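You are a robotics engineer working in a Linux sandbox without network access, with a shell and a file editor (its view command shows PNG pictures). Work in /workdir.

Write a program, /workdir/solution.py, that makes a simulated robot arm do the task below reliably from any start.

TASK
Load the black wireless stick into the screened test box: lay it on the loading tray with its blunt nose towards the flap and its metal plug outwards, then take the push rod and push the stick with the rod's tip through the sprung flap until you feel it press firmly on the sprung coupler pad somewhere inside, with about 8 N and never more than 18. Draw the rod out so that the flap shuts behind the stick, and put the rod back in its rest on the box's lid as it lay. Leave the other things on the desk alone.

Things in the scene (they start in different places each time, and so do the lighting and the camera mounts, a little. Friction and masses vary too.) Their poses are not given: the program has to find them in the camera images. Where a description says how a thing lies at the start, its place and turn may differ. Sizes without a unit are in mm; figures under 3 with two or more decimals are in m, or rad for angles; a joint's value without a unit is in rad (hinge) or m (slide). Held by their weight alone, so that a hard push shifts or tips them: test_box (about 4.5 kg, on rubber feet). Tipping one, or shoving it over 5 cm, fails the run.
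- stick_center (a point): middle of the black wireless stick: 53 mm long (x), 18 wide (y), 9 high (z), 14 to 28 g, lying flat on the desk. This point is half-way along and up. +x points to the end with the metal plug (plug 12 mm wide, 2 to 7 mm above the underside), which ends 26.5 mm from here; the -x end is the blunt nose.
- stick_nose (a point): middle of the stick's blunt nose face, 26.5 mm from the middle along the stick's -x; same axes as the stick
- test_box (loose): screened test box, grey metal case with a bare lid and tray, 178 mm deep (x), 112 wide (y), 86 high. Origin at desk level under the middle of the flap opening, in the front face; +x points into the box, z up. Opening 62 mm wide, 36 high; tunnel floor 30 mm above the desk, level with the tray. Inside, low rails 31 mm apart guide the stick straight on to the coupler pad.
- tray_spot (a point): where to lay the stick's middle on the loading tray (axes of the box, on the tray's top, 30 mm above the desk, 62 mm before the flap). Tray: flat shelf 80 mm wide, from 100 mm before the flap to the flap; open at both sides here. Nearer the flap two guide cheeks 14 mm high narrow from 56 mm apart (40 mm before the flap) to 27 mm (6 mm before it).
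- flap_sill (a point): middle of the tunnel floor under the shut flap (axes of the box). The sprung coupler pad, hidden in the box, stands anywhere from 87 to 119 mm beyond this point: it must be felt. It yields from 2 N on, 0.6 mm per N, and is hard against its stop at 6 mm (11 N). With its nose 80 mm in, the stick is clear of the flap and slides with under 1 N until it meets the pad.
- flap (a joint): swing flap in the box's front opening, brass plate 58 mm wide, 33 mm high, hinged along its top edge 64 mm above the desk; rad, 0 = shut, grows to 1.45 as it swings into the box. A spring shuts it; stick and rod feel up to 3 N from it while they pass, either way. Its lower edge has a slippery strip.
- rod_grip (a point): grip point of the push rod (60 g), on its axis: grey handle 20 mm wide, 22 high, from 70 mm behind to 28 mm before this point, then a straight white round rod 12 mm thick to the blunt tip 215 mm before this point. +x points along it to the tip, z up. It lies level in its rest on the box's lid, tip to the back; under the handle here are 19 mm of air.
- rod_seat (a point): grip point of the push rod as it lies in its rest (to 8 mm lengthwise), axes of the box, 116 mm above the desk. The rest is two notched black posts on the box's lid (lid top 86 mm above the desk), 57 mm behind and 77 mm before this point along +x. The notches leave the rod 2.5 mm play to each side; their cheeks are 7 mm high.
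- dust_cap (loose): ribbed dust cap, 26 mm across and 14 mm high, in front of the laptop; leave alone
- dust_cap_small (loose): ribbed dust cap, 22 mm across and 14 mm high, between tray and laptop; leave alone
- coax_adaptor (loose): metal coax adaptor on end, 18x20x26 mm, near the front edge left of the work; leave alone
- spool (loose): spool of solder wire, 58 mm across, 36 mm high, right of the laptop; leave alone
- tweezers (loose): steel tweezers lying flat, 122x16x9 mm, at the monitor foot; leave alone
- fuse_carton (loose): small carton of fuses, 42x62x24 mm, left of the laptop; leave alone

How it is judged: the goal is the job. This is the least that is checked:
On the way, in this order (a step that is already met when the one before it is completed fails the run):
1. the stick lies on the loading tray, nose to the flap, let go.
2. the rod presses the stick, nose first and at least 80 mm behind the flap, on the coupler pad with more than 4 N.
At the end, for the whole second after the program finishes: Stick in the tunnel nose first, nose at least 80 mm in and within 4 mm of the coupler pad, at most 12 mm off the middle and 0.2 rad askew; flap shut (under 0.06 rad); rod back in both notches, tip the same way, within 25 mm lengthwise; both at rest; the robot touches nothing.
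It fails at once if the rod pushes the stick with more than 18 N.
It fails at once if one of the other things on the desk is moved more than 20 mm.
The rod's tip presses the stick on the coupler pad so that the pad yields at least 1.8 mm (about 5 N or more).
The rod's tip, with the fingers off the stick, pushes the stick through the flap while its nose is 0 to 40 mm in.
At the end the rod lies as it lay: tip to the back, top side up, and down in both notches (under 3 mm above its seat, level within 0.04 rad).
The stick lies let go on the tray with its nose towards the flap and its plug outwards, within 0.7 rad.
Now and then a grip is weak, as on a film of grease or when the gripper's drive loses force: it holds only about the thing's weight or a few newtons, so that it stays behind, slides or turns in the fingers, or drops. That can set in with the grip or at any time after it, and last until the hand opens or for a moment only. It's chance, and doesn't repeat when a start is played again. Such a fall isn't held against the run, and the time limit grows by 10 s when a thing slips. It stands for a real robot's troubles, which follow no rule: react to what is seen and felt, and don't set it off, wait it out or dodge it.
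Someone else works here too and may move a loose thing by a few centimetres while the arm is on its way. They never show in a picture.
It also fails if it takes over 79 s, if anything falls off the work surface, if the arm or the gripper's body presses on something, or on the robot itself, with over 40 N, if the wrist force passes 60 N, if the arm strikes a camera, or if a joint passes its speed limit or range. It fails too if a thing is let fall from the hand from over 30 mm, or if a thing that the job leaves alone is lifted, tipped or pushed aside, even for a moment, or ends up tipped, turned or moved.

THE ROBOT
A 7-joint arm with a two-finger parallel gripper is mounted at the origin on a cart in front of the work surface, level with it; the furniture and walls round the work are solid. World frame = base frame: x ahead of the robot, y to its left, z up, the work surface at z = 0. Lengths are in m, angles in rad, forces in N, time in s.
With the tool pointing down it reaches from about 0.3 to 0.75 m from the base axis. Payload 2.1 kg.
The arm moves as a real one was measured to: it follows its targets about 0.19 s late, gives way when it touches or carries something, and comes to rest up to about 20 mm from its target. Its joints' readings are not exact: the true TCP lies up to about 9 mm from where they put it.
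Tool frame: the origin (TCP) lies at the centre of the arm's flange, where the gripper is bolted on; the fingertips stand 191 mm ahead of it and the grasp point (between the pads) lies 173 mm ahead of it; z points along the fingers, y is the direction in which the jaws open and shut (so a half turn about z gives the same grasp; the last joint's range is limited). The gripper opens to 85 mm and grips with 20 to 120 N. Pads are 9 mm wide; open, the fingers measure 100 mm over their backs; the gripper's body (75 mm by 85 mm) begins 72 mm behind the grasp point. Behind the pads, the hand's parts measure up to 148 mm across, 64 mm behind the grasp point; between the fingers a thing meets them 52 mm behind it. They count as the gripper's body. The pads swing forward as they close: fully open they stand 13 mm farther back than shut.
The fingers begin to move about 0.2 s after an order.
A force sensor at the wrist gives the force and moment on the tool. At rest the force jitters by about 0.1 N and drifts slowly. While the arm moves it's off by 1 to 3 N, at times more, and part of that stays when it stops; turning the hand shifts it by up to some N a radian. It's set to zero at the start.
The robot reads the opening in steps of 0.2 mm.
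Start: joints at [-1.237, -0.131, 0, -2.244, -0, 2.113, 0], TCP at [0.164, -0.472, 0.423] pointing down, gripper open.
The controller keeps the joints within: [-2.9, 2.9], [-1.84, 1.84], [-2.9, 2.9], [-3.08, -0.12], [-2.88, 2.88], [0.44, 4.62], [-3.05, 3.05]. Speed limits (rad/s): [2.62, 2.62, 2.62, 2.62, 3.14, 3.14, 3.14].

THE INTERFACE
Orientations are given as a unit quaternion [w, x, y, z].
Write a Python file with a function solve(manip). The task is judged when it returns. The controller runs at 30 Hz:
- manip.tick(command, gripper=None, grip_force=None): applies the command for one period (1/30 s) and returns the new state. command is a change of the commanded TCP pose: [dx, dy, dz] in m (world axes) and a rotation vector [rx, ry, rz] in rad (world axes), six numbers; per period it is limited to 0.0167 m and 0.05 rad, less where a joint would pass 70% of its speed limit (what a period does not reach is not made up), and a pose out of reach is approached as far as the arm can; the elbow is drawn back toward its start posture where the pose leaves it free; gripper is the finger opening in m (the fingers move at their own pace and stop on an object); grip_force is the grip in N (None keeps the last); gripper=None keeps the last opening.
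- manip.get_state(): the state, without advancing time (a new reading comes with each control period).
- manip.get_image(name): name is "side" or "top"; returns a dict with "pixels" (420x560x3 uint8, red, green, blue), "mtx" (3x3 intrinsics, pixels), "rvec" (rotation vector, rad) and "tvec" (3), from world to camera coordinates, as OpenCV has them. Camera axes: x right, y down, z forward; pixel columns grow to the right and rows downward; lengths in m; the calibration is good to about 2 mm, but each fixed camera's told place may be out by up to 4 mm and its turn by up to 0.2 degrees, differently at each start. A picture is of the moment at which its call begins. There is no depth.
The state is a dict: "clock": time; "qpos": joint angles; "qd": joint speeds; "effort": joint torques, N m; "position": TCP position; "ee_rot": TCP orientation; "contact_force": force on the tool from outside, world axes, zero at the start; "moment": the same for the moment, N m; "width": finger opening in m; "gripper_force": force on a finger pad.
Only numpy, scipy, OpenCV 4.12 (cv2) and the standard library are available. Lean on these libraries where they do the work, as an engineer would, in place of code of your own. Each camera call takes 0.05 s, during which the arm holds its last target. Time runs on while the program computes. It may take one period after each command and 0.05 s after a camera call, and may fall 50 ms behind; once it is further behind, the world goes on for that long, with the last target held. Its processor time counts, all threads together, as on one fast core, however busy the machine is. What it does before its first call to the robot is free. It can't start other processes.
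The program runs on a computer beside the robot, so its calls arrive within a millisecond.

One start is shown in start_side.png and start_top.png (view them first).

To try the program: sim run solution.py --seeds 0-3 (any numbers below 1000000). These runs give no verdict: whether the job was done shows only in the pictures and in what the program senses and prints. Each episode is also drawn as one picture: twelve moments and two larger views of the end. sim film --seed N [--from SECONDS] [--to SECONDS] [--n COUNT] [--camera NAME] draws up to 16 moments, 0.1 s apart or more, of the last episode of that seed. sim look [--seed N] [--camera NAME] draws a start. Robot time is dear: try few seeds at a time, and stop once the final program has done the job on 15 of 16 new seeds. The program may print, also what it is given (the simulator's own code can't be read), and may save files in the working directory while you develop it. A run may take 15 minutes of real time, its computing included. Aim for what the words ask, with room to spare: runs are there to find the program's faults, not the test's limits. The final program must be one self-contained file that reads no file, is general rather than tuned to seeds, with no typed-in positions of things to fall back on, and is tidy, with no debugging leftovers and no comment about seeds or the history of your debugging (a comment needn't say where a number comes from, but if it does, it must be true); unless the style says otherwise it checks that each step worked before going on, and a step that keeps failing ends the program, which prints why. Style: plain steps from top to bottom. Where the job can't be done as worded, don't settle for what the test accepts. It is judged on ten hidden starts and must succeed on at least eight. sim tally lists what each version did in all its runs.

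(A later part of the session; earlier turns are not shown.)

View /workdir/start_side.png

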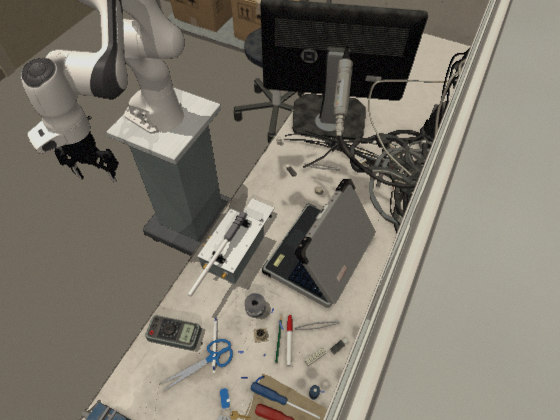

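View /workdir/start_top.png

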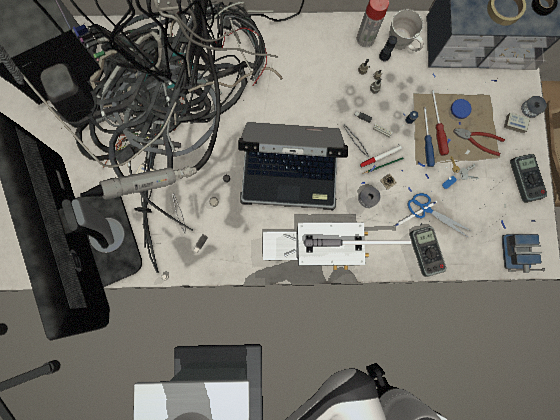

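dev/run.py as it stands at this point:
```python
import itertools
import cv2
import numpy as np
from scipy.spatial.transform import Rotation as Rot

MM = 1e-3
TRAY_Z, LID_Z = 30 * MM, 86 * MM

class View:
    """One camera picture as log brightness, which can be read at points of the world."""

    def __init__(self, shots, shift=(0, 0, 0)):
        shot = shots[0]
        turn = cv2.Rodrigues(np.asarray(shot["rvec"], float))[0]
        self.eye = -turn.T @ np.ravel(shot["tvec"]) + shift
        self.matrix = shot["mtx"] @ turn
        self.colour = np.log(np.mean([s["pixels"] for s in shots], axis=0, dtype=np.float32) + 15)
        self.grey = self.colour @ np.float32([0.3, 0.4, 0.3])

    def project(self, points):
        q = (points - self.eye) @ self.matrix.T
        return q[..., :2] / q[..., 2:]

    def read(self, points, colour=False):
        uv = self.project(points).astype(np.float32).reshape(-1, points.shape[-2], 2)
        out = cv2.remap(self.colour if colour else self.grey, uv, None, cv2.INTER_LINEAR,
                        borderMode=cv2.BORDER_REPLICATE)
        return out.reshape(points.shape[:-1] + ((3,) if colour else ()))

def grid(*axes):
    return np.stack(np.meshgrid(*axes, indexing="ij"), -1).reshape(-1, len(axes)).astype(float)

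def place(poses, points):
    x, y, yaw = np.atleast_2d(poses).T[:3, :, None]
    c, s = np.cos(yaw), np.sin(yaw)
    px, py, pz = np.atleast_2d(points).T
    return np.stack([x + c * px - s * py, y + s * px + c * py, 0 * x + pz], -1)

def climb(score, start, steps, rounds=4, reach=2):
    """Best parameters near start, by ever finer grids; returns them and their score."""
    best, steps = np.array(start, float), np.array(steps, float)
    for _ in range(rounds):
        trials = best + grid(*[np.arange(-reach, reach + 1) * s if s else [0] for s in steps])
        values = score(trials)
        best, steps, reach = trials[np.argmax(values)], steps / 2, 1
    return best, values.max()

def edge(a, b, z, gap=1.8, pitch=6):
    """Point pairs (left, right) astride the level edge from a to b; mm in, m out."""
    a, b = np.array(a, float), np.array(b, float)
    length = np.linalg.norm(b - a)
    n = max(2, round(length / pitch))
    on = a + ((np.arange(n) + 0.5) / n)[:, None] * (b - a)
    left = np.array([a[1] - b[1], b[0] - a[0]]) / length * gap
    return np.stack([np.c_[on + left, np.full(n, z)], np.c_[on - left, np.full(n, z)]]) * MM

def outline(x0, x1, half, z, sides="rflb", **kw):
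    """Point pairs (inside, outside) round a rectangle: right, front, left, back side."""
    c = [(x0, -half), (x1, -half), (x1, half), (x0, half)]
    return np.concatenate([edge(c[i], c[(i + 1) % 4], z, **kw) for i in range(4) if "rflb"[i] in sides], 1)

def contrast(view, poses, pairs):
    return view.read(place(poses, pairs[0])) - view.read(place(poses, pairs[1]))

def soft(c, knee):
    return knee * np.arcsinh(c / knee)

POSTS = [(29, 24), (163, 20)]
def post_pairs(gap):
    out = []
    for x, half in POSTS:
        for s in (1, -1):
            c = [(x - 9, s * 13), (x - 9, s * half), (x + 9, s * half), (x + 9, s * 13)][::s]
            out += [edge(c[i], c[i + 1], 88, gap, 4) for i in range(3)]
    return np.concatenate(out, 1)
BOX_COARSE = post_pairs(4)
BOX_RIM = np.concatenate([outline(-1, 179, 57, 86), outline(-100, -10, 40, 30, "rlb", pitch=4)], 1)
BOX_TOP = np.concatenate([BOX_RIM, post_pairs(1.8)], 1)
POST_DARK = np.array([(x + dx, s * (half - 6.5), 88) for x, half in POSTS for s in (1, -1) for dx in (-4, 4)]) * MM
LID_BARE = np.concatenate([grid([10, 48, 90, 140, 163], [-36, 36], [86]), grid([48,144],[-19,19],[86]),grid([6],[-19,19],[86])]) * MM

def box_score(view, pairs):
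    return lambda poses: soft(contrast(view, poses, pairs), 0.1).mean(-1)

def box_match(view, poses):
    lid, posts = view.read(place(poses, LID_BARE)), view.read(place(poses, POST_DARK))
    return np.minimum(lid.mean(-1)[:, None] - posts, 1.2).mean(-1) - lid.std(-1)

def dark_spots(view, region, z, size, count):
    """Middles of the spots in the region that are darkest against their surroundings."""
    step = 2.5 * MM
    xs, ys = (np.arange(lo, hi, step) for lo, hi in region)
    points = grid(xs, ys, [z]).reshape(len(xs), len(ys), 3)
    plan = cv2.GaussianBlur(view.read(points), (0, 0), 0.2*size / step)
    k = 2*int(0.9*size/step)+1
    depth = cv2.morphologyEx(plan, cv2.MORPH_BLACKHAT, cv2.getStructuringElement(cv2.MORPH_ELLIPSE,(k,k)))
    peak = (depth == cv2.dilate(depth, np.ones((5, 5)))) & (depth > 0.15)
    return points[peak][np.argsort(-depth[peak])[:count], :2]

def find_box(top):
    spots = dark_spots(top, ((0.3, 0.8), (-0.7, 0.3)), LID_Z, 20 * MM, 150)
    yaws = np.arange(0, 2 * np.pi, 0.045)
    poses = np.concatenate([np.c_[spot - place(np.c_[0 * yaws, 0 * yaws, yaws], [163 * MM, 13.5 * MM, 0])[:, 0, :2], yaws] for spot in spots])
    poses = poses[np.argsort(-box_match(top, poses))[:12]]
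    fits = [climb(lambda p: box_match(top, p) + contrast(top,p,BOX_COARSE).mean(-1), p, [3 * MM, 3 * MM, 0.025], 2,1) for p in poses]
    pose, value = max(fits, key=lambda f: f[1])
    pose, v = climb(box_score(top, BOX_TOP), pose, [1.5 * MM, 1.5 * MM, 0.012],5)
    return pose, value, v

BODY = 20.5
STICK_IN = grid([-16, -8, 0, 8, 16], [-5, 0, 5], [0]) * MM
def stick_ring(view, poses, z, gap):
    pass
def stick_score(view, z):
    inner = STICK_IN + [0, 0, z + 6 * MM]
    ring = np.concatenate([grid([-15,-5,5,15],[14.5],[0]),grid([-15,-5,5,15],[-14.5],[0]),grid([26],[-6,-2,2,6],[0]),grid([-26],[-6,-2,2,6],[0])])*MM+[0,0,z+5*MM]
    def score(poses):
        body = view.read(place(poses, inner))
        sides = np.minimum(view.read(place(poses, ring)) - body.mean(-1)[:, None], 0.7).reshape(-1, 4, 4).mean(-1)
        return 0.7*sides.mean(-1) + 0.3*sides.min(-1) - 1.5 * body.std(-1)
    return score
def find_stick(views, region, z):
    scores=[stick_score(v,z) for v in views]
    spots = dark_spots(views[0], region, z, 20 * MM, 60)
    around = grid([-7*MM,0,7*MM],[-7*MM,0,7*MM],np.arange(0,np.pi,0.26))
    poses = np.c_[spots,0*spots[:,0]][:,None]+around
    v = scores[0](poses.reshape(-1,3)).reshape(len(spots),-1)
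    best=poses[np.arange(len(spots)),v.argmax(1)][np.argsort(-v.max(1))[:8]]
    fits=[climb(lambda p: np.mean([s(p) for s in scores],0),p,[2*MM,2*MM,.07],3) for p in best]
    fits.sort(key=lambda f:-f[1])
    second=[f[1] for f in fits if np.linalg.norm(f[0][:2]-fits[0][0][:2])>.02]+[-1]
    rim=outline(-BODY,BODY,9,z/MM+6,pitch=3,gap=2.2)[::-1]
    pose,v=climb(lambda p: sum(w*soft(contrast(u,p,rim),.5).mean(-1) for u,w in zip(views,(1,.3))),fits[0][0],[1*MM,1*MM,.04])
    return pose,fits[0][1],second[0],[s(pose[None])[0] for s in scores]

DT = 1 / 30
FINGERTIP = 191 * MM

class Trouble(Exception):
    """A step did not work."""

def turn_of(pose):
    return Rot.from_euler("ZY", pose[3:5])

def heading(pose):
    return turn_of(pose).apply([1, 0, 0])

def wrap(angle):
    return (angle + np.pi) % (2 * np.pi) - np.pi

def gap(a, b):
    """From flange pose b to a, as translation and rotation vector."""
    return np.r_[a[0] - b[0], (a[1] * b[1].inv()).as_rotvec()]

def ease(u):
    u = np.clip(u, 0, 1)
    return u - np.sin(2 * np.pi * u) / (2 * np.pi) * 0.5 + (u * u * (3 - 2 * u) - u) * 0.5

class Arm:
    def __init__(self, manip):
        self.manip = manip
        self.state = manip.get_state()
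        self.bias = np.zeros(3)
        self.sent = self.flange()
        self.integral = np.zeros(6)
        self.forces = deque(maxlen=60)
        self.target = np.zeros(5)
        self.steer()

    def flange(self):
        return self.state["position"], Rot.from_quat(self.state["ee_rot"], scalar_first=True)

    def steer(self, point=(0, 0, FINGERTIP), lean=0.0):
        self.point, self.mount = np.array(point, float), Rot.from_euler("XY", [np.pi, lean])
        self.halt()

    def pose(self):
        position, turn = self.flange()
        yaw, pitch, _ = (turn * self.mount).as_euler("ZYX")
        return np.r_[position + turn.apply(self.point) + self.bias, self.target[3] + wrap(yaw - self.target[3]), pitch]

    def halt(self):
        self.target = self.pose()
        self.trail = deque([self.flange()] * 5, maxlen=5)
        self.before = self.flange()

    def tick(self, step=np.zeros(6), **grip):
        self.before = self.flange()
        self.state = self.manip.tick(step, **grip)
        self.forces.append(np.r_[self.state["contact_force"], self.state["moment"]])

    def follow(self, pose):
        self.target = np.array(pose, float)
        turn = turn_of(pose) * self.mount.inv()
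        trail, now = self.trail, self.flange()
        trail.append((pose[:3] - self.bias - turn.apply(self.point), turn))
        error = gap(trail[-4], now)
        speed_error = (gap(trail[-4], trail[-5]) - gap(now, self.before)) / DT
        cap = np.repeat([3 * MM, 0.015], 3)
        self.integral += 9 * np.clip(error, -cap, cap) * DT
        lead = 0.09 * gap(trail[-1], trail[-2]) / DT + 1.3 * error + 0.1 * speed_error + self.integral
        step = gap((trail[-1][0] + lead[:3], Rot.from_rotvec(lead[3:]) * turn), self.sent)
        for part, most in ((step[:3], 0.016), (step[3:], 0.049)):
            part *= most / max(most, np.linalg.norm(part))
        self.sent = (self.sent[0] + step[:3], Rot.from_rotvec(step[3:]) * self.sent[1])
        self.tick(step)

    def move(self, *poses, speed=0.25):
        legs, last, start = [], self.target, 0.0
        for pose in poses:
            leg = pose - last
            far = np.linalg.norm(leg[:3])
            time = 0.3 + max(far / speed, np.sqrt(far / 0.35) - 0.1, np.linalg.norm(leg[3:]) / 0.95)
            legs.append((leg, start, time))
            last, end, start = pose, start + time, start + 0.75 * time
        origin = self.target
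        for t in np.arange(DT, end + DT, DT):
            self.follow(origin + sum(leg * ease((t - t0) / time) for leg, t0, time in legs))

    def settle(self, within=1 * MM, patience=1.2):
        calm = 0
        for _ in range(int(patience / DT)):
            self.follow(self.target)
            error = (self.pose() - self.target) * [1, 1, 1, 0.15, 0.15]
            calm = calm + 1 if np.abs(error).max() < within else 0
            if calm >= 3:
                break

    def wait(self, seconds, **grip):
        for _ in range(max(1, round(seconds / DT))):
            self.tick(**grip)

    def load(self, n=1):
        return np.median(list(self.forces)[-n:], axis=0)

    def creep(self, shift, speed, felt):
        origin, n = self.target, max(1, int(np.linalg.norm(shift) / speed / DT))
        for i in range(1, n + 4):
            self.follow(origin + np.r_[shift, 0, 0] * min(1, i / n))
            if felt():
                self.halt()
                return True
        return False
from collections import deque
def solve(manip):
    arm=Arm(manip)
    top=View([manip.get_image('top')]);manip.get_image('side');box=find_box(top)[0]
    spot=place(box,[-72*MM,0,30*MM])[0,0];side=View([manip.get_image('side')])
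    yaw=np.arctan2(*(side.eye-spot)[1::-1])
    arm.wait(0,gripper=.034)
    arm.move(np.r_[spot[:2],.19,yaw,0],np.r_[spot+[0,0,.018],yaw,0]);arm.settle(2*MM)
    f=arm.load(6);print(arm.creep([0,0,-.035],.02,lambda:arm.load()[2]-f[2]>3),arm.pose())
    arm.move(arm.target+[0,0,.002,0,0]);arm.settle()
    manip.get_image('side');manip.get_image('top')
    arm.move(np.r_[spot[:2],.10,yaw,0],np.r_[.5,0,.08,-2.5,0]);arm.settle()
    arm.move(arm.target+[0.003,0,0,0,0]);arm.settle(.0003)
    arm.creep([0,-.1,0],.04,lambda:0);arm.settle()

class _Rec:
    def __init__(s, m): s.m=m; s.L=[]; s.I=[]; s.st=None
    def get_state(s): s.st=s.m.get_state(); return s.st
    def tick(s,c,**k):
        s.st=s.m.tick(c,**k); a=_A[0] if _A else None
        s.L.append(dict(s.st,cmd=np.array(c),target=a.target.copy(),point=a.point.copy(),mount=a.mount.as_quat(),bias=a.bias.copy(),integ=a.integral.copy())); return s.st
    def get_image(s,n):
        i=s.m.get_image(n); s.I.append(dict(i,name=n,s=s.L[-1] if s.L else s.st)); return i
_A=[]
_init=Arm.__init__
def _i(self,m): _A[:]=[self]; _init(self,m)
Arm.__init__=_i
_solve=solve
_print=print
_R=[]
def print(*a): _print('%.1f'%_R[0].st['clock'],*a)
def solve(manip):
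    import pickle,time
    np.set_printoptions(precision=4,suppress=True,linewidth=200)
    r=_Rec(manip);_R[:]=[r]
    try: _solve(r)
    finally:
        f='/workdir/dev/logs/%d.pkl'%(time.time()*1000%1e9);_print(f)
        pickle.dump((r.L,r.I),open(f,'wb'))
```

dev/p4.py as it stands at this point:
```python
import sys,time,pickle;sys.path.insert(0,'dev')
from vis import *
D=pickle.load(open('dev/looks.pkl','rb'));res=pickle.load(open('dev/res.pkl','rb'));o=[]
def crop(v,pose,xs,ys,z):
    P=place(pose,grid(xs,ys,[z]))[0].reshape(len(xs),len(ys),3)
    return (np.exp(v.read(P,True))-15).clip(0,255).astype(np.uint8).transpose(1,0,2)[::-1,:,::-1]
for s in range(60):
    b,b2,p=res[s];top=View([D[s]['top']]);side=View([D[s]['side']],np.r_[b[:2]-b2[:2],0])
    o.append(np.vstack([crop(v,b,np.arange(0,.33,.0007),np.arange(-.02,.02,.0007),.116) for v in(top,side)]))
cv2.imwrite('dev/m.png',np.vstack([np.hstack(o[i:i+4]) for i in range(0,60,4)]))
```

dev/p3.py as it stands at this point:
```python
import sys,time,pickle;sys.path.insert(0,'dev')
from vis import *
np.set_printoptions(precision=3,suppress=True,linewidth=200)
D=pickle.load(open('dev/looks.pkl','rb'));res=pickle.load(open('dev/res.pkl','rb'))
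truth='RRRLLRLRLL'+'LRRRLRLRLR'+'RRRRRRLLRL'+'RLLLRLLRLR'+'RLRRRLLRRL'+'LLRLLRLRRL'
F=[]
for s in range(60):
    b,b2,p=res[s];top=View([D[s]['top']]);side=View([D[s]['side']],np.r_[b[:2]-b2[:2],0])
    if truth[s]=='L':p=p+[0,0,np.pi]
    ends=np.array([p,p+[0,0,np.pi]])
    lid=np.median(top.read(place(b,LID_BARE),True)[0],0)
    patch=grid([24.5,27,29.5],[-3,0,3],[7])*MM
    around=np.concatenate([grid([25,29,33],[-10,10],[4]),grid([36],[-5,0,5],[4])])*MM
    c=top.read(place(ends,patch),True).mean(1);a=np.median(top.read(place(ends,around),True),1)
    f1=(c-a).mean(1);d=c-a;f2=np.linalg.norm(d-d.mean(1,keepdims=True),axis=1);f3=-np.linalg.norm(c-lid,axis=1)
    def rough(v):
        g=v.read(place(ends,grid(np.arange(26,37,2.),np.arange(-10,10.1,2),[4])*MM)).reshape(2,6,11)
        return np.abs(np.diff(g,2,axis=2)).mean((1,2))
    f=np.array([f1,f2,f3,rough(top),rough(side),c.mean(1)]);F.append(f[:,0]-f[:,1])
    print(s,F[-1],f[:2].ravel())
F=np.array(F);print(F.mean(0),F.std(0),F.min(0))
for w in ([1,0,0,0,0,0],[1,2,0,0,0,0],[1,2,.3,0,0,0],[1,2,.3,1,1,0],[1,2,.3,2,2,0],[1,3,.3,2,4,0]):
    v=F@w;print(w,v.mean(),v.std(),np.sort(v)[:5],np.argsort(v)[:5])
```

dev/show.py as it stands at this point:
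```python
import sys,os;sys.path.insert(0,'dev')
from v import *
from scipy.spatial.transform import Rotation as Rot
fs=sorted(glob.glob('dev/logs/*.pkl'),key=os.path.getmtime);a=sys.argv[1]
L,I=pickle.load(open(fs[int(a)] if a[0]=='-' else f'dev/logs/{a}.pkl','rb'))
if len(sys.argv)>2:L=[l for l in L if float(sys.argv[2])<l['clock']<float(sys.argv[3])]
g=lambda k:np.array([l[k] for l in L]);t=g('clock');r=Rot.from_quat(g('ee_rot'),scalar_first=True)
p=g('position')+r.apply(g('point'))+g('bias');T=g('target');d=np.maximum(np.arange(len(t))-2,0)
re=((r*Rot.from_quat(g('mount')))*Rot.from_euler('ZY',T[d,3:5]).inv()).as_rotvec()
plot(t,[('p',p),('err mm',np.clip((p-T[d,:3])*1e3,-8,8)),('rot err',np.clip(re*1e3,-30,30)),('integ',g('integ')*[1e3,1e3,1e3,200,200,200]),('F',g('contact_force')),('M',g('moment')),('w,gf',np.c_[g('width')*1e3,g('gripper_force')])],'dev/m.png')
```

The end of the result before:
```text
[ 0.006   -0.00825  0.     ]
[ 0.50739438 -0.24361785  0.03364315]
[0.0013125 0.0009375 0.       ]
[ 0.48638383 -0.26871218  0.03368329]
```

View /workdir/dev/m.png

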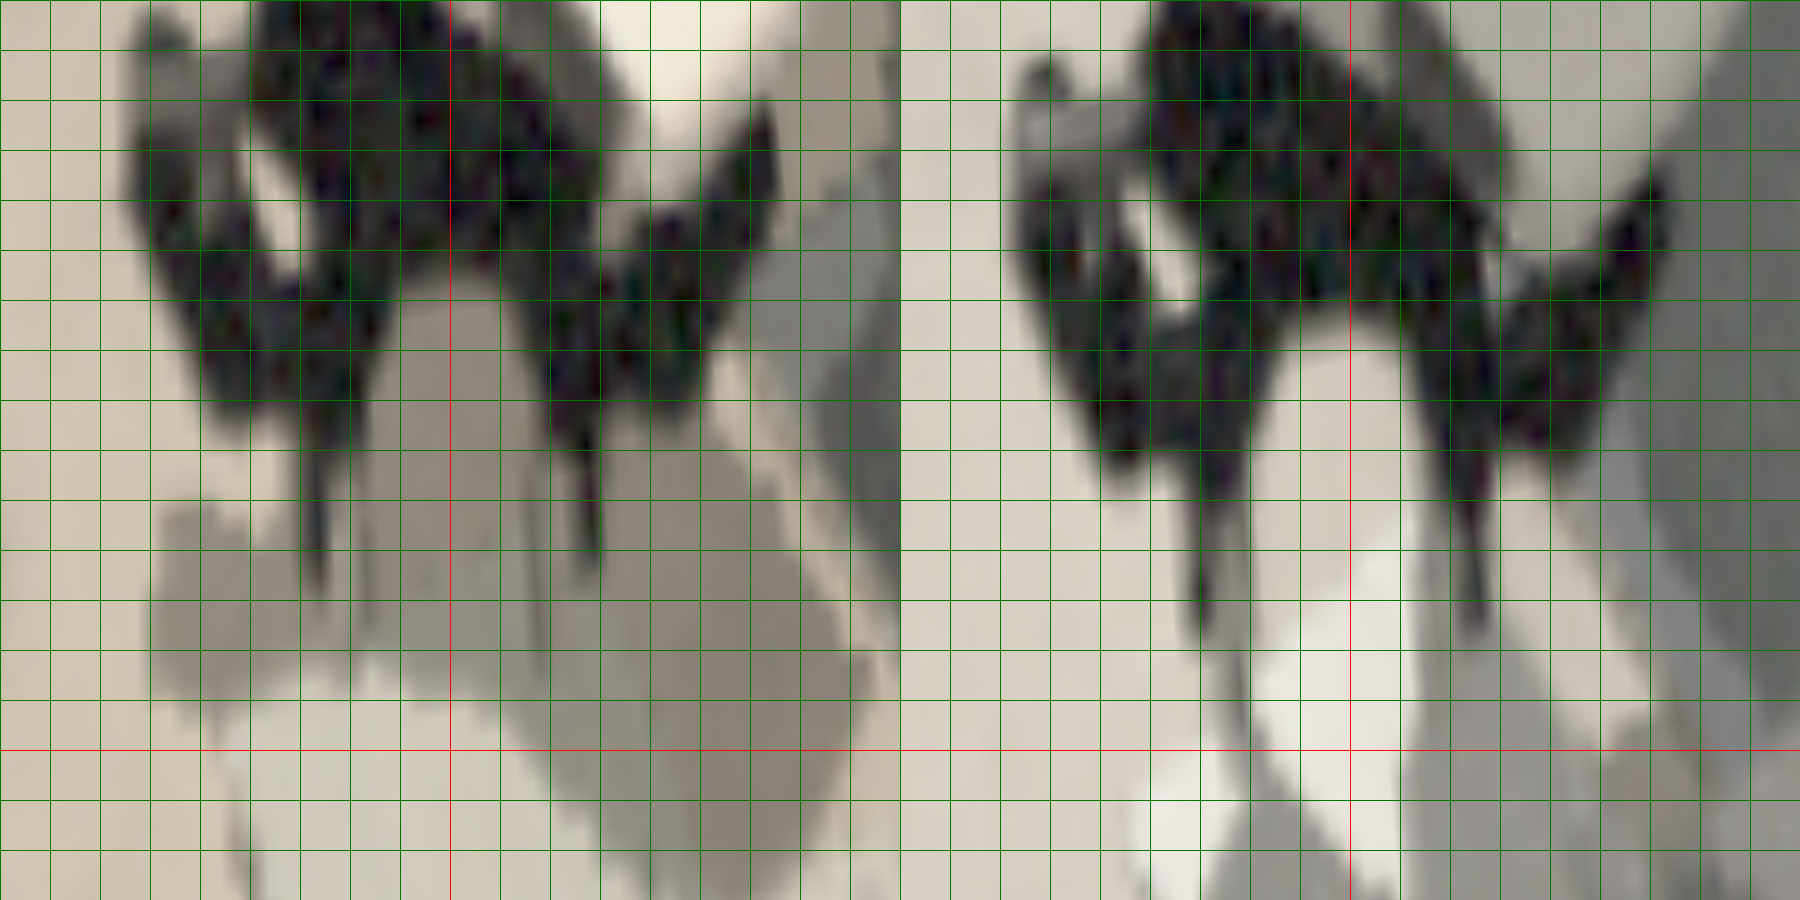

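```bash
cd /workdir; cat > solution.py <<'E'
"""Load the wireless stick into the screened test box, using the push rod.

Poses on the desk are (x, y, yaw); poses in space are (x, y, z, yaw, pitch), a positive pitch
dipping the +x end. All are in the world as the top camera sees it: the side camera is tied to
that by the box, and the arm's readings by touching the tray in view of the side camera.
"""
from collections import deque

import cv2
import numpy as np
from scipy.spatial.transform import Rotation as Rot

MM = 1e-3
DT = 1 / 30
UP = np.array([0, 0, 1.0, 0, 0])

FINGERTIP = 191 * MM            # ahead of the flange
TRAY_Z, TRAY_END, LID_Z = 30 * MM, -100 * MM, 86 * MM
STICK_SPOT = -62 * MM           # the stick's middle on the tray
STICK_LENGTH, STICK_WIDTH = 53 * MM, 18 * MM
BODY_AHEAD = 6 * MM             # from the stick's middle to its black body's, towards the nose
PAD_NEAREST, PAD_FARTHEST = 87 * MM, 119 * MM
ROD_RADIUS, HANDLE_WIDTH = 6 * MM, 20 * MM
SEAT_TIP_X, SEAT_Z = 301 * MM, 116 * MM     # the rod's tip as it lies in the rest
ROD_HOLD = 205 * MM             # from the tip back to where the fingers hold the handle
ROD_DIP = 0.06                  # the rod pushes tip down, so that the hand stays clear of the desk
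PRESS = 8.0
CARRY_Z = 175 * MM              # fingertips above the box and the rod on it
WORK_AREA = ((0.36, 0.74), (-0.7, 0.25))    # the part of the desk within the arm's reach


class Trouble(Exception):
    """A step did not work."""


class Slip(Trouble):
    """The thing in the hand has moved or gone."""


# ---------------------------------------------------------------- geometry

def wrap(angle):
    return (angle + np.pi) % (2 * np.pi) - np.pi


def grid(*axes):
    return np.stack(np.meshgrid(*axes, indexing="ij"), -1).reshape(-1, len(axes)).astype(float)


def place(poses, points):
    """World points [pose, point, 3] of a thing's points, for each of its poses on the desk."""
    x, y, yaw = np.atleast_2d(poses).T[:, :, None]
    px, py, pz = np.atleast_2d(points).T
    c, s = np.cos(yaw), np.sin(yaw)
    return np.stack([x + c * px - s * py, y + s * px + c * py, 0 * x + pz], -1)


def heading(poses):
    yaw, pitch = poses[..., 3], poses[..., 4]
    return np.stack([np.cos(yaw) * np.cos(pitch), np.sin(yaw) * np.cos(pitch), -np.sin(pitch)], -1)


def climb(score, start, steps, rounds=4, reach=2):
    """The best parameters near start, found on ever finer grids, and their score."""
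    best, steps = np.array(start, float), np.array(steps, float)
    for _ in range(rounds):
        reach = np.broadcast_to(reach, steps.shape)
        trials = best + grid(*[np.arange(-n, n + 1) * s if s else [0] for s, n in zip(steps, reach)])
        values = score(trials)
        best, steps, reach = trials[np.argmax(values)], steps / 2, 1
    return best, values.max()


# ---------------------------------------------------------------- seeing

class View:
    """A camera picture as log brightness, to be read at points of the world."""

    def __init__(self, shot, shift=(0, 0, 0)):
        turn = cv2.Rodrigues(np.asarray(shot["rvec"], float))[0]
        self.eye = -turn.T @ np.ravel(shot["tvec"]) + shift
        self.matrix = shot["mtx"] @ turn
        self.colour = np.log(shot["pixels"].astype(np.float32) + 15)
        self.grey = self.colour @ np.float32([0.3, 0.4, 0.3])

    def read(self, points, colour=False):
        q = (points.reshape(-1, 3) - self.eye) @ self.matrix.T
        pixels = np.zeros((len(q) // 1024 + 1, 1024, 2), np.float32)
        pixels.reshape(-1, 2)[:len(q)] = q[:, :2] / q[:, 2:]
        values = cv2.remap(self.colour if colour else self.grey, pixels, None, cv2.INTER_LINEAR,
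                           borderMode=cv2.BORDER_REPLICATE)
        tail = values.shape[2:]
        return values.reshape(-1, *tail)[:len(q)].reshape(*points.shape[:-1], *tail)


def edges(corners, z, gap=1.8, pitch=5):
    """Pairs of points (left, right) astride a level polyline; takes mm and gives m."""
    pairs = []
    for a, b in zip(np.array(corners[:-1], float), np.array(corners[1:], float)):
        length = np.linalg.norm(b - a)
        n = max(2, round(length / pitch))
        on = a + ((np.arange(n) + 0.5) / n)[:, None] * (b - a)
        left = np.array([a[1] - b[1], b[0] - a[0]]) / length * gap
        pairs.append([np.c_[on + left, np.full(n, z)], np.c_[on - left, np.full(n, z)]])
    return np.concatenate(pairs, 1) * MM


def ring(x0, x1, half):
    return [(x1, half), (x0, half), (x0, -half), (x1, -half), (x1, half)]


def soften(contrast, knee):
    return knee * np.arcsinh(contrast / knee)


def edge_score(view, pairs, knee=0.1):
    """Scores poses by how much brighter the picture is left of the edges than right of them."""
    return lambda poses: soften(view.read(place(poses, pairs[0]))
                                - view.read(place(poses, pairs[1])), knee).mean(-1)


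def dark_spots(view, area, z, count):
    """Middles of the finger-sized spots that are darkest against their surroundings."""
    xs, ys = (np.arange(low, high, 2.5 * MM) for low, high in area)
    points = grid(xs, ys, [z]).reshape(len(xs), len(ys), 3)
    plan = cv2.GaussianBlur(view.read(points), (0, 0), 1.6)
    depth = cv2.morphologyEx(plan, cv2.MORPH_BLACKHAT, cv2.getStructuringElement(cv2.MORPH_ELLIPSE, (15, 15)))
    peak = depth == cv2.dilate(depth, np.ones((5, 5)))
    return points[peak][np.argsort(-depth[peak])[:count], :2]


# The box from above: lid, tray, and the black feet (x, half width) of the rest's two posts.
POSTS = [(29, 24), (163, 20)]
POST_DARK = np.array([(x + dx, s * (half - 6.5), 88) for x, half in POSTS
                      for s in (1, -1) for dx in (-4, 4)]) * MM
LID_BARE = np.r_[grid([10, 48, 90, 140, 163], [-36, 36], [86]), grid([6, 48, 144], [-19, 19], [86])] * MM


def post_edges(gap):
    return np.concatenate([edges([(x - 9, s * 13), (x - 9, s * half), (x + 9, s * half), (x + 9, s * 13)][::s],
                                 88, gap, 4) for x, half in POSTS for s in (1, -1)], 1)


def rim_edges(gap, pitch):
    return np.concatenate([edges(ring(-1, 179, 57), 86, gap, pitch),
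                           edges(ring(-100, -10, 40)[:4], 30, gap, pitch)], 1)


def find_box(top):
    """The box's pose: its black posts on the bare lid, then all its edges."""
    def match(poses):
        lid, posts = top.read(place(poses, LID_BARE)), top.read(place(poses, POST_DARK))
        return np.minimum(lid.mean(-1)[:, None] - posts, 1.2).mean(-1) - lid.std(-1)

    yaws = np.arange(-np.pi, np.pi, 0.045)
    foot = place(np.c_[0 * yaws, 0 * yaws, yaws], POST_DARK[4:6].mean(0))[:, 0, :2]
    poses = np.concatenate([np.c_[spot - foot, yaws] for spot in dark_spots(top, WORK_AREA, LID_Z, 100)])
    feet = edge_score(top, post_edges(4), 2)
    fits = [climb(lambda p: match(p) + feet(p), pose, [3 * MM, 3 * MM, 0.025], 2, 1)
            for pose in poses[np.argsort(-match(poses))[:10]]]
    pose, value = max(fits, key=lambda fit: fit[1])
    if value < 1.0:
        raise Trouble("cannot see the box")
    outline = np.concatenate([rim_edges(1.8, 5), post_edges(1.8)], 1)
    return climb(edge_score(top, outline), pose, [1.5 * MM, 1.5 * MM, 0.012], 5)[0]


def body_score(view, z):
    """Scores poses by how much they look like the stick's even, dark body lying at height z."""
    inside = grid([-16, -8, 0, 8, 16], [-5, 0, 5], [6]) * MM + [0, 0, z]
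    around = np.r_[grid([-15, -5, 5, 15], [14.5], [5]), grid([-15, -5, 5, 15], [-14.5], [5]),
                   grid([-26, 26], [-6, -2, 2, 6], [5])] * MM + [0, 0, z]

    def score(poses):
        body = view.read(place(poses, inside))
        lighter = np.minimum(view.read(place(poses, around)) - body.mean(-1)[:, None], 0.7)
        sides = lighter.reshape(-1, 4, 4).mean(-1)
        return 0.7 * sides.mean(-1) + 0.3 * sides.min(-1) - 1.5 * body.std(-1)
    return score


def find_body(top, side, spots, z):
    """The best fit of the stick's black body near any of the spots, and its score."""
    above, aslant = body_score(top, z), body_score(side, z)
    near = grid([-7 * MM, 0, 7 * MM], [-7 * MM, 0, 7 * MM], np.arange(0, np.pi, 0.26))
    poses = np.c_[spots, np.zeros(len(spots))][:, None] + near
    values = above(poses.reshape(-1, 3)).reshape(len(spots), -1)
    starts = poses[np.arange(len(spots)), values.argmax(1)][np.argsort(-values.max(1))[:6]]
    fits = [climb(lambda p: 0.7 * above(p) + 0.3 * aslant(p), pose, [2 * MM, 2 * MM, 0.07], 3) for pose in starts]
    pose, value = max(fits, key=lambda fit: fit[1])
    outline = edges(ring(-20.5, 20.5, 9)[::-1], z / MM + 6, 2.2, 3)
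    above, aslant = edge_score(top, outline, 0.5), edge_score(side, outline, 0.5)
    return climb(lambda p: above(p) + 0.3 * aslant(p), pose, [1 * MM, 1 * MM, 0.04])[0], value


def plug_behind(top, side, body, z, metal):
    """Evidence that the plug is at the body's -x end rather than at its +x end."""
    ends = np.array([body + [0, 0, np.pi], body])

    def at(points):
        return place(ends, points * MM + [0, 0, z])

    def outlined(view):
        patch = view.read(at(grid(np.arange(26, 37, 2), np.arange(-10, 11, 2), [4]))).reshape(2, 6, 11)
        return np.abs(np.diff(patch, 2, axis=2)).mean((1, 2))

    plug = top.read(at(grid([24.5, 27, 29.5], [-3, 0, 3], [7])), True).mean(1)
    ground = np.median(top.read(at(np.r_[grid([25, 29, 33], [-10, 10], [4]), grid([36], [-5, 0, 5], [4])]), True), 1)
    lighter = (plug - ground).mean(1)
    tinted = np.linalg.norm(plug - ground - lighter[:, None], axis=1)
    unlike_metal = np.linalg.norm(plug - metal, axis=1)
    signs = (np.clip(lighter, -0.05, 0.12) + 2 * np.minimum(tinted, 0.08) - 0.5 * np.minimum(unlike_metal, 0.4)
             + 2 * np.minimum(outlined(top), 0.1) + 3 * np.minimum(outlined(side), 0.06))
    return signs[0] - signs[1]


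def rod_score(view, poses):
    """Scores poses of the rod's tip: a light round shaft that ends at a darker, wider handle."""
    axis = heading(poses)
    across = np.cross(axis, poses[:, :3] - 0.14 * axis - view.eye)
    across /= np.linalg.norm(across, axis=1, keepdims=True)

    def strip(backs, offsets):
        back, offset = grid(backs, offsets).T[:, :, None] * MM
        points = poses[:, None, :3] - back * axis[:, None] + offset * across[:, None]
        return view.read(points).reshape(len(poses), len(backs), len(offsets))

    cut = strip(np.arange(6, 184, 8), [-7, -2.5, 2.5, 7])
    left, right = cut[..., 1] - cut[..., 0], cut[..., 2] - cut[..., 3]
    shaft = soften(np.minimum(left, right), 0.05) + 0.5 * (soften(left, 0.05) + soften(right, 0.05))
    cut = strip(np.arange(200, 280, 10), [-13.5, -8, 8, 13.5])
    handle = soften(cut[..., 0] - cut[..., 1], 0.05) + soften(cut[..., 3] - cut[..., 2], 0.05)
    cut = strip([-2.5, 2.5, 184, 190], [-3, 0, 3]).mean(-1)
    ends = soften(cut[:, 1] - cut[:, 0], 0.1) + soften(cut[:, 2] - cut[:, 3], 0.2)
    return shaft.mean(-1) + 0.3 * handle.mean(-1) + 0.12 * ends


def shifted(rod, changes):
    """Rod poses for changes (along, aside, up, yaw, pitch) about the place where it is held."""
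    changes = np.atleast_2d(changes)
    hold = place([0, 0, rod[3]], changes[:, :3])[0] + rod[:3] - ROD_HOLD * heading(rod)
    poses = np.c_[hold, rod[3:] + changes[:, 3:]]
    poses[:, :3] += ROD_HOLD * heading(poses)
    return poses


def fit_rod(views, rod, steps, reach, rounds=5):
    """The change from the given pose (see shifted) that fits the pictures best, and its score."""
    def score(changes):
        poses = shifted(rod, changes)
        return np.mean([rod_score(view, poses) for view in views], axis=0)
    return climb(score, np.zeros(5), steps, rounds, reach)


# Half the black knuckles' outline as the side camera sees it head-on, jaws at SHOW_OPENING:
# mm across, and mm above the fingertips.
SHOW_OPENING = 34 * MM
KNUCKLES = [[(0, 82), (9, 81)], [(12, 77), (18, 52)], [(35, 53), (47, 53)], [(50, 57), (64, 95)]]


def find_hand(side, hand):
    """Where (x, y) the fingertips are seen, given the hand's height and yaw and its rough place."""
    half = np.concatenate([edges(line[::-1], 0, 2.5, 3) for line in KNUCKLES], 1)
    outline = np.concatenate([half, half * [-1, 1, 1]], 1)[..., [2, 0, 1]] + [0, 0, hand[2]]
    pose, value = climb(edge_score(side, outline, 0.5), hand[[0, 1, 3]], [2 * MM, 2 * MM, 0], 4, 11)
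    print("hand", value, pose - hand[[0, 1, 3]])
    if value < 0.3:
        raise Trouble("cannot see the hand")
    return pose[:2]


class Scene:
    """The latest pictures, and the box's place in them."""

    def __init__(self, manip):
        self.manip, self.side_shift = manip, np.zeros(3)
        self.look()
        self.box = find_box(self.top)
        seen, _ = climb(edge_score(self.side, rim_edges(1.8, 5)), self.box, [3 * MM, 3 * MM, 0], 5, 7)
        self.side_shift[:2] = (self.box - seen)[:2]
        self.side.eye += self.side_shift
        self.metal = np.median(self.top.read(place(self.box, LID_BARE), True)[0], axis=0)
        print("box", self.box, self.side_shift)

    def look(self):
        self.top = View(self.manip.get_image("top"))
        self.side = View(self.manip.get_image("side"), self.side_shift)

    def at(self, x, y, z, pitch=0.0):
        """A pose given in the box's axes, facing into the box."""
        return np.r_[place(self.box, [x, y, z])[0, 0], self.box[2], pitch]

    def local(self, point):
        """A world point's x and y in the box's axes."""
        return place([0, 0, -self.box[2]], [*(point[:2] - self.box[:2]), 0])[0, 0, :2]

    def box_moved(self):
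        """Judged by the side camera, which sees the box past the arm."""
        pose, _ = climb(edge_score(self.side, rim_edges(4, 22)), self.box, [5 * MM, 5 * MM, 0.05], 1, [10, 10, 5])
        fine, steps = edge_score(self.side, rim_edges(1.8, 5)), [1.5 * MM, 1.5 * MM, 0.015]
        pose, value = climb(fine, pose, steps, 3)
        print("box check", pose - self.box, value, fine(self.box))
        return value > 1.3 * fine(self.box)[0] and np.abs((pose - self.box) * [1, 1, 0.1]).max() > 3 * MM

    def find_stick(self):
        """Pose of the stick's body (+x to the nose) and the height it lies at: desk or tray."""
        spots = dark_spots(self.top, WORK_AREA, 0, 90)
        x, y = np.array([self.local(spot) for spot in spots]).T
        on_desk = spots[(x < TRAY_END) | (x > 0.2) | (np.abs(y) > np.where(x < 0, 0.04, 0.06))]
        on_tray = place(self.box, grid(np.arange(-95, -10, 14), np.arange(-28, 29, 14), [0]) * MM)[0, :, :2]
        body, value, z = max([(*find_body(self.top, self.side, spots, z), z)
                              for spots, z in ((on_desk, 0.0), (on_tray, TRAY_Z))], key=lambda fit: fit[1])
        if value < 0.25:
            raise Trouble("cannot see the stick")
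        evidence = plug_behind(self.top, self.side, body, z, self.metal)
        body[2] = wrap(body[2] + (np.pi if evidence < 0 else 0))
        print("stick", body, z, value, evidence, self.local(body), wrap(body[2] - self.box[2]))
        return body, z


# ---------------------------------------------------------------- moving

# The arm's joints as modified Denavit-Hartenberg rows (a, d, alpha).
LINKS = [(0, 0.333, 0), (0, 0, -np.pi / 2), (0, 0.316, np.pi / 2), (0.0825, 0, np.pi / 2),
         (-0.0825, 0.384, -np.pi / 2), (0, 0, np.pi / 2), (0.088, 0.107, np.pi / 2)]
# Outer loop per joint: P, D, I, friction (rad) with its ramp (rad) and lead (s), and the
# feed-forward of speed and acceleration. The arm is steered to run LAG periods behind its path.
SWING, LIFT, WRIST = ([0.4, 0.12, 7, 0.003, 0.003, 0.09, 0.075, 0.007],
                      [0.9, 0.13, 9, 0.012, 0.003, 0.20, 0.085, 0.004],
                      [0.6, 0.08, 9, 0.009, 0.008, 0.28, 0.075, 0.002])
GAINS = np.array([SWING, LIFT, SWING, LIFT, WRIST, WRIST, WRIST]).T
LAG = 5


def jacobian(joints):
    frame, frames = np.eye(4), []
    for (a, d, alpha), q in zip(LINKS, joints):
        c, s, ca, sa = np.cos(q), np.sin(q), np.cos(alpha), np.sin(alpha)
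        frame = frame @ [[c, -s, 0, a], [s * ca, c * ca, -sa, -d * sa], [s * sa, c * sa, ca, d * ca], [0, 0, 0, 1]]
        frames.append(frame)
    axes, origins = np.array(frames)[:, :3, 2], np.array(frames)[:, :3, 3]
    return np.r_[np.cross(axes, origins[-1] - origins).T, axes.T]


def between(a, b):
    """From flange pose a to flange pose b, as a translation and a rotation vector."""
    return np.r_[b[0] - a[0], (b[1] * a[1].inv()).as_rotvec()]


def beyond(flange, step):
    return flange[0] + step[:3], Rot.from_rotvec(step[3:]) * flange[1]


def ease(u):
    u = np.clip(u, 0, 1)
    return u * u * (3 - 2 * u + u * (10 - 15 * u + 6 * u * u)) / 2


class Arm:
    """Steers a point on the hand (the fingertips, or the held rod's tip) along smooth paths."""

    def __init__(self, manip):
        self.manip, self.state = manip, manip.get_state()
        self.sent = self.flange()
        self.bias = np.zeros(3)         # seen place minus read place
        self.integral = np.zeros(7)
        self.loads = deque([np.zeros(6)], maxlen=30)
        self.held_width = None
        self.target = np.zeros(5)
        self.steer()

    def flange(self):
        return np.array(self.state["position"]), Rot.from_quat(self.state["ee_rot"], scalar_first=True)

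    def steer(self, point=(0, 0, FINGERTIP), lean=0.0):
        """From now on, poses are those of this point of the hand, pitched by lean."""
        self.point, self.mount = np.array(point, float), Rot.from_euler("XY", [np.pi, lean])
        self.halt()

    def pose(self):
        position, turn = self.flange()
        yaw, pitch, _ = (turn * self.mount).as_euler("ZYX")
        yaw = self.target[3] + wrap(yaw - self.target[3])
        return np.r_[position + turn.apply(self.point) + self.bias, yaw, pitch]

    def load(self, periods=1):
        """Force and moment at the wrist, as the median of the last readings."""
        return np.median(list(self.loads)[-periods:], axis=0)

    def halt(self):
        self.target, self.before = self.pose(), self.flange()
        self.path = deque([self.before] * (LAG + 2), maxlen=LAG + 2)

    def tick(self, step=(0,) * 6, **grip):
        self.before = self.flange()
        self.state = self.manip.tick(np.array(step, float), **grip)
        self.loads.append(np.r_[self.state["contact_force"], self.state["moment"]])

    def follow(self, pose):
        """One period towards the next pose of a path, making up for the arm's lag and friction."""
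        self.target = np.array(pose, float)
        turn = Rot.from_euler("ZY", pose[3:]) * self.mount.inv()
        path, now = self.path, self.flange()
        path.append((pose[:3] - self.bias - turn.apply(self.point), turn))
        to_tool = jacobian(self.state["qpos"])
        error, drift, speed, last_speed = np.array([
            between(now, path[1]), (between(path[0], path[1]) - between(self.before, now)) / DT,
            between(path[-2], path[-1]) / DT, between(path[-3], path[-2]) / DT]) @ np.linalg.pinv(to_tool).T
        p, d, i, friction, ramp, early, with_speed, with_acceleration = GAINS
        self.integral = np.clip(self.integral + i * np.clip(error, -0.008, 0.008) * DT, -0.1, 0.1)
        lead = (p * error + d * drift + self.integral + friction * np.clip((error + early * speed) / ramp, -1, 1)
                + with_speed * speed + with_acceleration * (speed - last_speed) / DT)
        step = between(self.sent, beyond(path[-1], to_tool @ lead))
        for part, most in ((step[:3], 0.016), (step[3:], 0.049)):
            part *= most / max(most, np.linalg.norm(part))
        self.sent = beyond(self.sent, step)
        self.tick(step)
        if self.held_width and abs(self.state["width"] - self.held_width) > 2.5 * MM:
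            self.held_width = None
            self.halt()
            raise Slip("the fingers have lost their hold")

    def move(self, *poses, speed=0.25):
        """Through the poses with rounded corners; stops if the arm runs into something."""
        legs, origin, last, start = [], self.target, self.target, 0.0
        for pose in poses:
            leg, far = pose - last, np.linalg.norm((pose - last)[:3])
            time = 0.3 + max(far / speed, np.sqrt(far / 0.3) - 0.1, np.linalg.norm(leg[3:]) / 0.95)
            legs.append((leg, start, time))
            last, end, start = pose, start + time, start + 0.75 * time
        for t in np.arange(DT, end + DT, DT):
            self.follow(origin + sum(leg * ease((t - begin) / time) for leg, begin, time in legs))
            if np.linalg.norm((self.load() - self.load(15))[:3]) > 18:
                self.halt()
                raise Trouble("the arm ran into something")

    def settle(self, within=1 * MM):
        calm = 0
        for _ in range(45):
            self.follow(self.target)
            error = (self.pose() - self.target) * [1, 1, 1, 0.1, 0.1]
            calm = calm + 1 if np.abs(error).max() < within else 0
            if calm == 3:
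                break

    def creep(self, goal, speed, felt):
        """Straight towards the goal; stops and returns True as soon as felt() says so."""
        origin = self.target
        periods = max(1, np.linalg.norm((goal - origin)[:3]) / speed / DT)
        for i in range(1, int(periods) + LAG + 2):
            self.follow(origin + (goal - origin) * min(1, i / periods))
            if felt():
                self.halt()
                return True
        return False

    def touch_down(self, most, speed=0.02):
        """Lowers the hand until it bears on something; False if nothing is there."""
        free = self.load(6)[2]
        return self.creep(self.target - most * UP, speed, lambda: self.load()[2] - free > 3)

    def open(self, width, wait=True):
        self.held_width = None
        self.tick(gripper=width)
        for _ in range(30 * wait):
            self.tick()
            if abs(self.state["width"] - width) < 1 * MM:
                break

    def grip(self, width, force):
        """Closes the fingers; they must come to a stop on a thing of the given width."""
        self.tick(gripper=0.0, grip_force=force)
        for _ in range(17):
            self.tick()
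        print("grip", self.state["width"], self.state["gripper_force"], self.load(3) - self.loads[-19])
        if abs(self.state["width"] - width) > 3 * MM:
            raise Slip("the fingers closed to %.0f mm" % (self.state["width"] / MM))
        self.held_width = self.state["width"]
        self.halt()


# ---------------------------------------------------------------- the steps

def raised(pose, z):
    return np.r_[pose[:2], max(pose[2], z), pose[3:]]


def step_back(arm, scene):
    """Takes the empty hand out of the top camera's way, and finds the box afresh."""
    arm.steer()
    clear = 0.085 if scene.local(arm.target)[0] < -0.05 else CARRY_Z
    above = raised(arm.target, clear)
    arm.move(above, np.r_[0.36, min(above[1], 0.0), max(above[2], 0.13), scene.box[2], 0])
    arm.settle(8 * MM)
    scene.look()
    scene.box = find_box(scene.top)
    print("box", scene.box)


def tie_arm_to_cameras(arm, scene):
    """Touches the tray for the height, and sights the hand there for the place."""
    arm.open(SHOW_OPENING, wait=False)
    for _ in range(3):
        spot = scene.at(-72 * MM, 0, TRAY_Z)
        spot[3] = np.arctan2(*(scene.side.eye - spot[:3])[1::-1])
        arm.move(raised(spot, CARRY_Z), spot + 30 * MM * UP)
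        arm.settle(4 * MM)
        scene.look()
        if not scene.box_moved():
            arm.move(spot + 12 * MM * UP)
            arm.settle(2 * MM)
            if arm.touch_down(25 * MM):
                break
        step_back(arm, scene)
    else:
        raise Trouble("cannot feel the tray")
    arm.bias[2] = TRAY_Z - arm.pose()[2]
    arm.halt()
    arm.move(arm.target + 4 * MM * UP)
    arm.settle(1.5 * MM)
    hand = arm.pose()
    scene.look()
    arm.bias[:2] = find_hand(scene.side, hand) - hand[:2]
    arm.halt()
    print("bias", arm.bias)


def pick_stick(arm, scene, body, z, looks):
    """Grips the stick across its body. Returns the hand's yaw at which the nose faces the flap."""
    turns = [(scene.box[2] + half + wrap(body[2] - scene.box[2]) + whole, scene.box[2] + half)
             for half in (0, np.pi) for whole in (0, -2 * np.pi, 2 * np.pi)]
    bearing = np.arctan2(body[1], body[0])
    yaw, final = min((turn for turn in turns if abs(turn[0] - bearing) < 2.75),
                     key=lambda turn: np.abs(np.diff([arm.target[3], *turn, scene.box[2]])).sum())
    grasp = np.r_[body[:2], z, yaw, 0]
    arm.open(30 * MM, wait=False)
    arm.move(raised(arm.target, 0.085), raised(grasp, 0.085), grasp + 45 * MM * UP)
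    arm.settle(3 * MM)
    scene.look()
    now = climb(body_score(scene.side, z), body, [1.5 * MM, 1.5 * MM, 0], 1, 1)[1]
    print("hover", looks, now)
    if now < 0.4 * looks - 0.05:
        raise Slip("the stick has been moved")
    arm.move(grasp + 13 * MM * UP)
    arm.settle()
    touched = arm.touch_down(19 * MM)
    print("desk", touched, arm.pose() - grasp)
    if not touched or arm.pose()[2] > z + 4.5 * MM:
        raise Trouble("the fingers do not reach down beside the stick")
    grasp[2] = arm.target[2] + 2.2 * MM
    arm.move(grasp)
    arm.settle()
    arm.grip(STICK_WIDTH, 50)
    return final


def lay_stick(arm, scene, yaw):
    spot = scene.at(STICK_SPOT + BODY_AHEAD, 0, TRAY_Z)
    spot[3] = yaw
    arm.move(raised(arm.target, 0.06), raised(spot, 0.06))
    arm.settle(3 * MM)
    scene.look()
    if scene.box_moved():
        raise Trouble("the box has been moved")
    arm.move(spot + 8 * MM * UP)
    arm.settle()
    if not arm.touch_down(14 * MM, 0.015):
        raise Trouble("cannot feel the tray under the stick")
    laid = arm.pose()
    print("laid", laid - spot)
    arm.open(30 * MM)
    return laid


def load_tray(arm, scene, body, z, looks):
    """Lays the stick straight on the tray, nose to the flap. Returns its body's pose."""
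    for _ in range(5):
        laid = None
        try:
            laid = lay_stick(arm, scene, pick_stick(arm, scene, body, z, looks))
        except Trouble as why:
            print("stick: %s; looking again" % why)
            arm.open(30 * MM)
        step_back(arm, scene)
        body, z = scene.find_stick()
        looks = body_score(scene.side, z)(body)[0]
        x, y = scene.local(body)
        if laid is not None:
            print("residual", scene.local(body) - scene.local(laid))
        if (z == TRAY_Z and abs(x - BODY_AHEAD - STICK_SPOT) < 8 * MM and abs(y) < 4 * MM
                and abs(wrap(body[2] - scene.box[2])) < 0.15):
            return body
    raise Trouble("the stick does not come to lie on the tray")


def take_rod(arm, scene, rod):
    """Grips the handle of the rod lying at this pose, and steers its tip from then on."""
    mount = Rot.from_euler("XY", [np.pi, ROD_DIP])
    arm.open(40 * MM, wait=False)
    arm.steer([0, 0, FINGERTIP - 16 * MM] + mount.apply([ROD_HOLD, 0, 0]), ROD_DIP)
    arm.move(raised(arm.target, CARRY_Z + 0.01), raised(rod, CARRY_Z + 0.01), rod + 35 * MM * UP)
    arm.settle(2 * MM)
    scene.look()
    if scene.box_moved():
        raise Trouble("the box has been moved")
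    arm.move(rod)
    arm.settle()
    print("at rod", arm.load(3))
    arm.grip(HANDLE_WIDTH, 100)
    print("held", arm.pose() - rod)


def held_rod(arm, scene):
    rod = arm.pose()
    scene.look()
    change, value = fit_rod([scene.top, scene.side], rod, [3 * MM, 2 * MM, 0, 0, 0.02], [4, 3, 0, 0, 4])
    print("held rod", change, value, fit_rod([scene.top], rod, [3 * MM, 2 * MM, 0, 0.01, 0], 3))
    return change


def push_stick(arm, scene, body):
    line = scene.local(body)[1]
    plug_end = scene.local(body)[0] - BODY_AHEAD - STICK_LENGTH / 2
    low = TRAY_Z + ROD_RADIUS
    arm.move(arm.target + 25 * MM * UP)
    arm.settle(2 * MM)
    arm.settle(2 * MM)
    print("lifted", arm.load(6))
    arm.move(scene.at(-115 * MM, 0, SEAT_Z + 25 * MM), scene.at(-115 * MM, line, low + 8 * MM, ROD_DIP))
    arm.settle()
    change = held_rod(arm, scene)
    line -= change[1]
    start = (TRAY_END + plug_end) / 2
    arm.move(scene.at(start, line, low + 8 * MM, ROD_DIP))
    arm.settle()
    left = np.r_[-np.sin(scene.box[2]), np.cos(scene.box[2]), 0]
    ahead = heading(scene.at(0, 0, 0))
    free = arm.load(6)[3:] @ left
    if not arm.creep(arm.target - 16 * MM * UP, 0.01, lambda: free - arm.load()[3:] @ left > 0.12):
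        raise Slip("the rod's tip does not feel the tray")
    z = arm.pose()[2] + 1.5 * MM
    print("tip touch", z - low)
    arm.move(scene.at(start, line, z, ROD_DIP))
    arm.settle()
    free = arm.load(6)[:3] @ ahead
    if arm.creep(scene.at(20 * MM, -change[1], z, ROD_DIP), 0.035, lambda: free - arm.load(2)[:3] @ ahead > 7):
        raise Trouble("jam")
    drag = arm.load(10)[:3] @ ahead
    print("drag", free - drag)
    felt = arm.creep(scene.at(78 * MM, -change[1], z, ROD_DIP), 0.012, lambda: drag - arm.load(2)[:3] @ ahead > PRESS - 1)
    for _ in range(10):
        arm.follow(arm.target)
    depth = scene.local(arm.pose())[0]
    print("press", felt, depth + STICK_LENGTH, drag - arm.load(4)[:3] @ ahead)
    scene.look()
    arm.creep(scene.at(depth - 8 * MM, -change[1], z, ROD_DIP), 0.012, lambda: False)
    arm.move(scene.at(-30 * MM, -change[1], z + 1 * MM, ROD_DIP), speed=0.06)
    arm.move(scene.at(-115 * MM, 0, low + 8 * MM, ROD_DIP))
    arm.settle()
    held_rod(arm, scene)


def return_rod(arm, scene, seat):
    over = 25 * MM * UP
    arm.move(scene.at(-60 * MM, 0, SEAT_Z + 25 * MM), seat + over, seat + 12 * MM * UP)
    arm.settle()
    held_rod(arm, scene)
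    free = arm.load(6)
    felt = arm.creep(seat - 4 * MM * UP, 0.012, lambda: arm.load()[2] - free[2] > 2)
    print("seat", felt, arm.pose() - seat)
    arm.open(40 * MM)


def solve(manip):
    try:
        arm, scene = Arm(manip), Scene(manip)
        body, z = scene.find_stick()
        looks = body_score(scene.side, z)(body)[0]
        tie_arm_to_cameras(arm, scene)
        body = load_tray(arm, scene, body, z, looks)
        seat = scene.at(SEAT_TIP_X, 0, SEAT_Z)
        change, value = fit_rod([scene.top, scene.side], seat, [3 * MM, 1 * MM, 0, 0, 0], [4, 3, 0, 0, 0])
        print("rod", change, value)
        seat = shifted(seat, change * [1, 0, 0, 0, 0])[0]
        take_rod(arm, scene, seat)
        push_stick(arm, scene, body)
        return_rod(arm, scene, seat)
        step_back(arm, scene)
        print("end", fit_rod([scene.top, scene.side], seat, [3 * MM, 1 * MM, 2 * MM, 0.01, 0], [2, 3, 2, 2, 0]))
    except Trouble as why:
        print("stopped:", why)
E
sed -i 's/g(.integ.)\*\[1e3,1e3,1e3,200,200,200\]/g("integ")*1e3/; s/arange(len(t))-2/arange(len(t))-4/' dev/show.py
cat > dev/go.sh <<'E'
#!/bin/bash
cd /workdir; cat solution.py dev/rec.py > dev/run.py; sim run dev/run.py --seeds $1 2>&1 | tee -a dev/all.txt
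E
chmod +x dev/go.sh
cat > dev/p5.py <<'E'
import sys,time,pickle;sys.path.insert(0,'.')
import solution as S, numpy as np
from solution import *
S.print=lambda *a:None
np.set_printoptions(precision=3,suppress=True,linewidth=200)
D=pickle.load(open('dev/looks.pkl','rb'));res=pickle.load(open('dev/res.pkl','rb'))
truth='RRRLLRLRLL'+'LRRRLRLRLR'+'RRRRRRLLRL'+'RLLLRLLRLR'+'RLRRRLLRRL'+'LLRLLRLRRL'
class M:
    def get_image(s,n):return s.d[n]
m=M();E=[];R=[]
for s in range(60):
    m.d=D[s];t=time.process_time();sc=Scene(m);b,z=sc.find_stick();t1=time.process_time()
    p=res[s][2]+[0,0,np.pi*(truth[s]=='R')];ev=plug_behind(sc.top,sc.side,b,z,sc.metal);E.append(ev)
    if abs(wrap(b[2]-p[2]))>.15 or abs(b-p)[:2].max()>.002 or z:print('BAD',s,b,p)
    if sc.box_moved():print('moved',s)
    t2=time.process_time()
    c,v=fit_rod([sc.top,sc.side],sc.at(.301,0,.116),[3*MM,1*MM,2*MM,.01,.02],[4,2,2,1,1]);R.append(np.r_[c*1e3,v]);t3=time.process_time()
print(np.sort(E)[:6],np.argsort(E)[:6],t1-t,t2-t1,t3-t2);R=np.array(R);print(R.mean(0),R.std(0),R.min(0),R.max(0),sep='\n')
E
OMP_NUM_THREADS=1 python3 dev/p5.py
```

```text
[0.126 0.14  0.244 0.373 0.382 0.386] [44  2 15 45 48 30] 0.12145559800000072 0.025134813999999395 0.05400383399999953
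[ 2.25   0.296  3.258 -0.542 -0.5    0.358]
[ 5.139  0.497  2.121  5.358 16.096  0.037]
[ -6.75   -1.25   -4.125 -13.125 -38.75    0.3  ]
[10.125  1.688  5.875 13.75  33.75   0.447]
```

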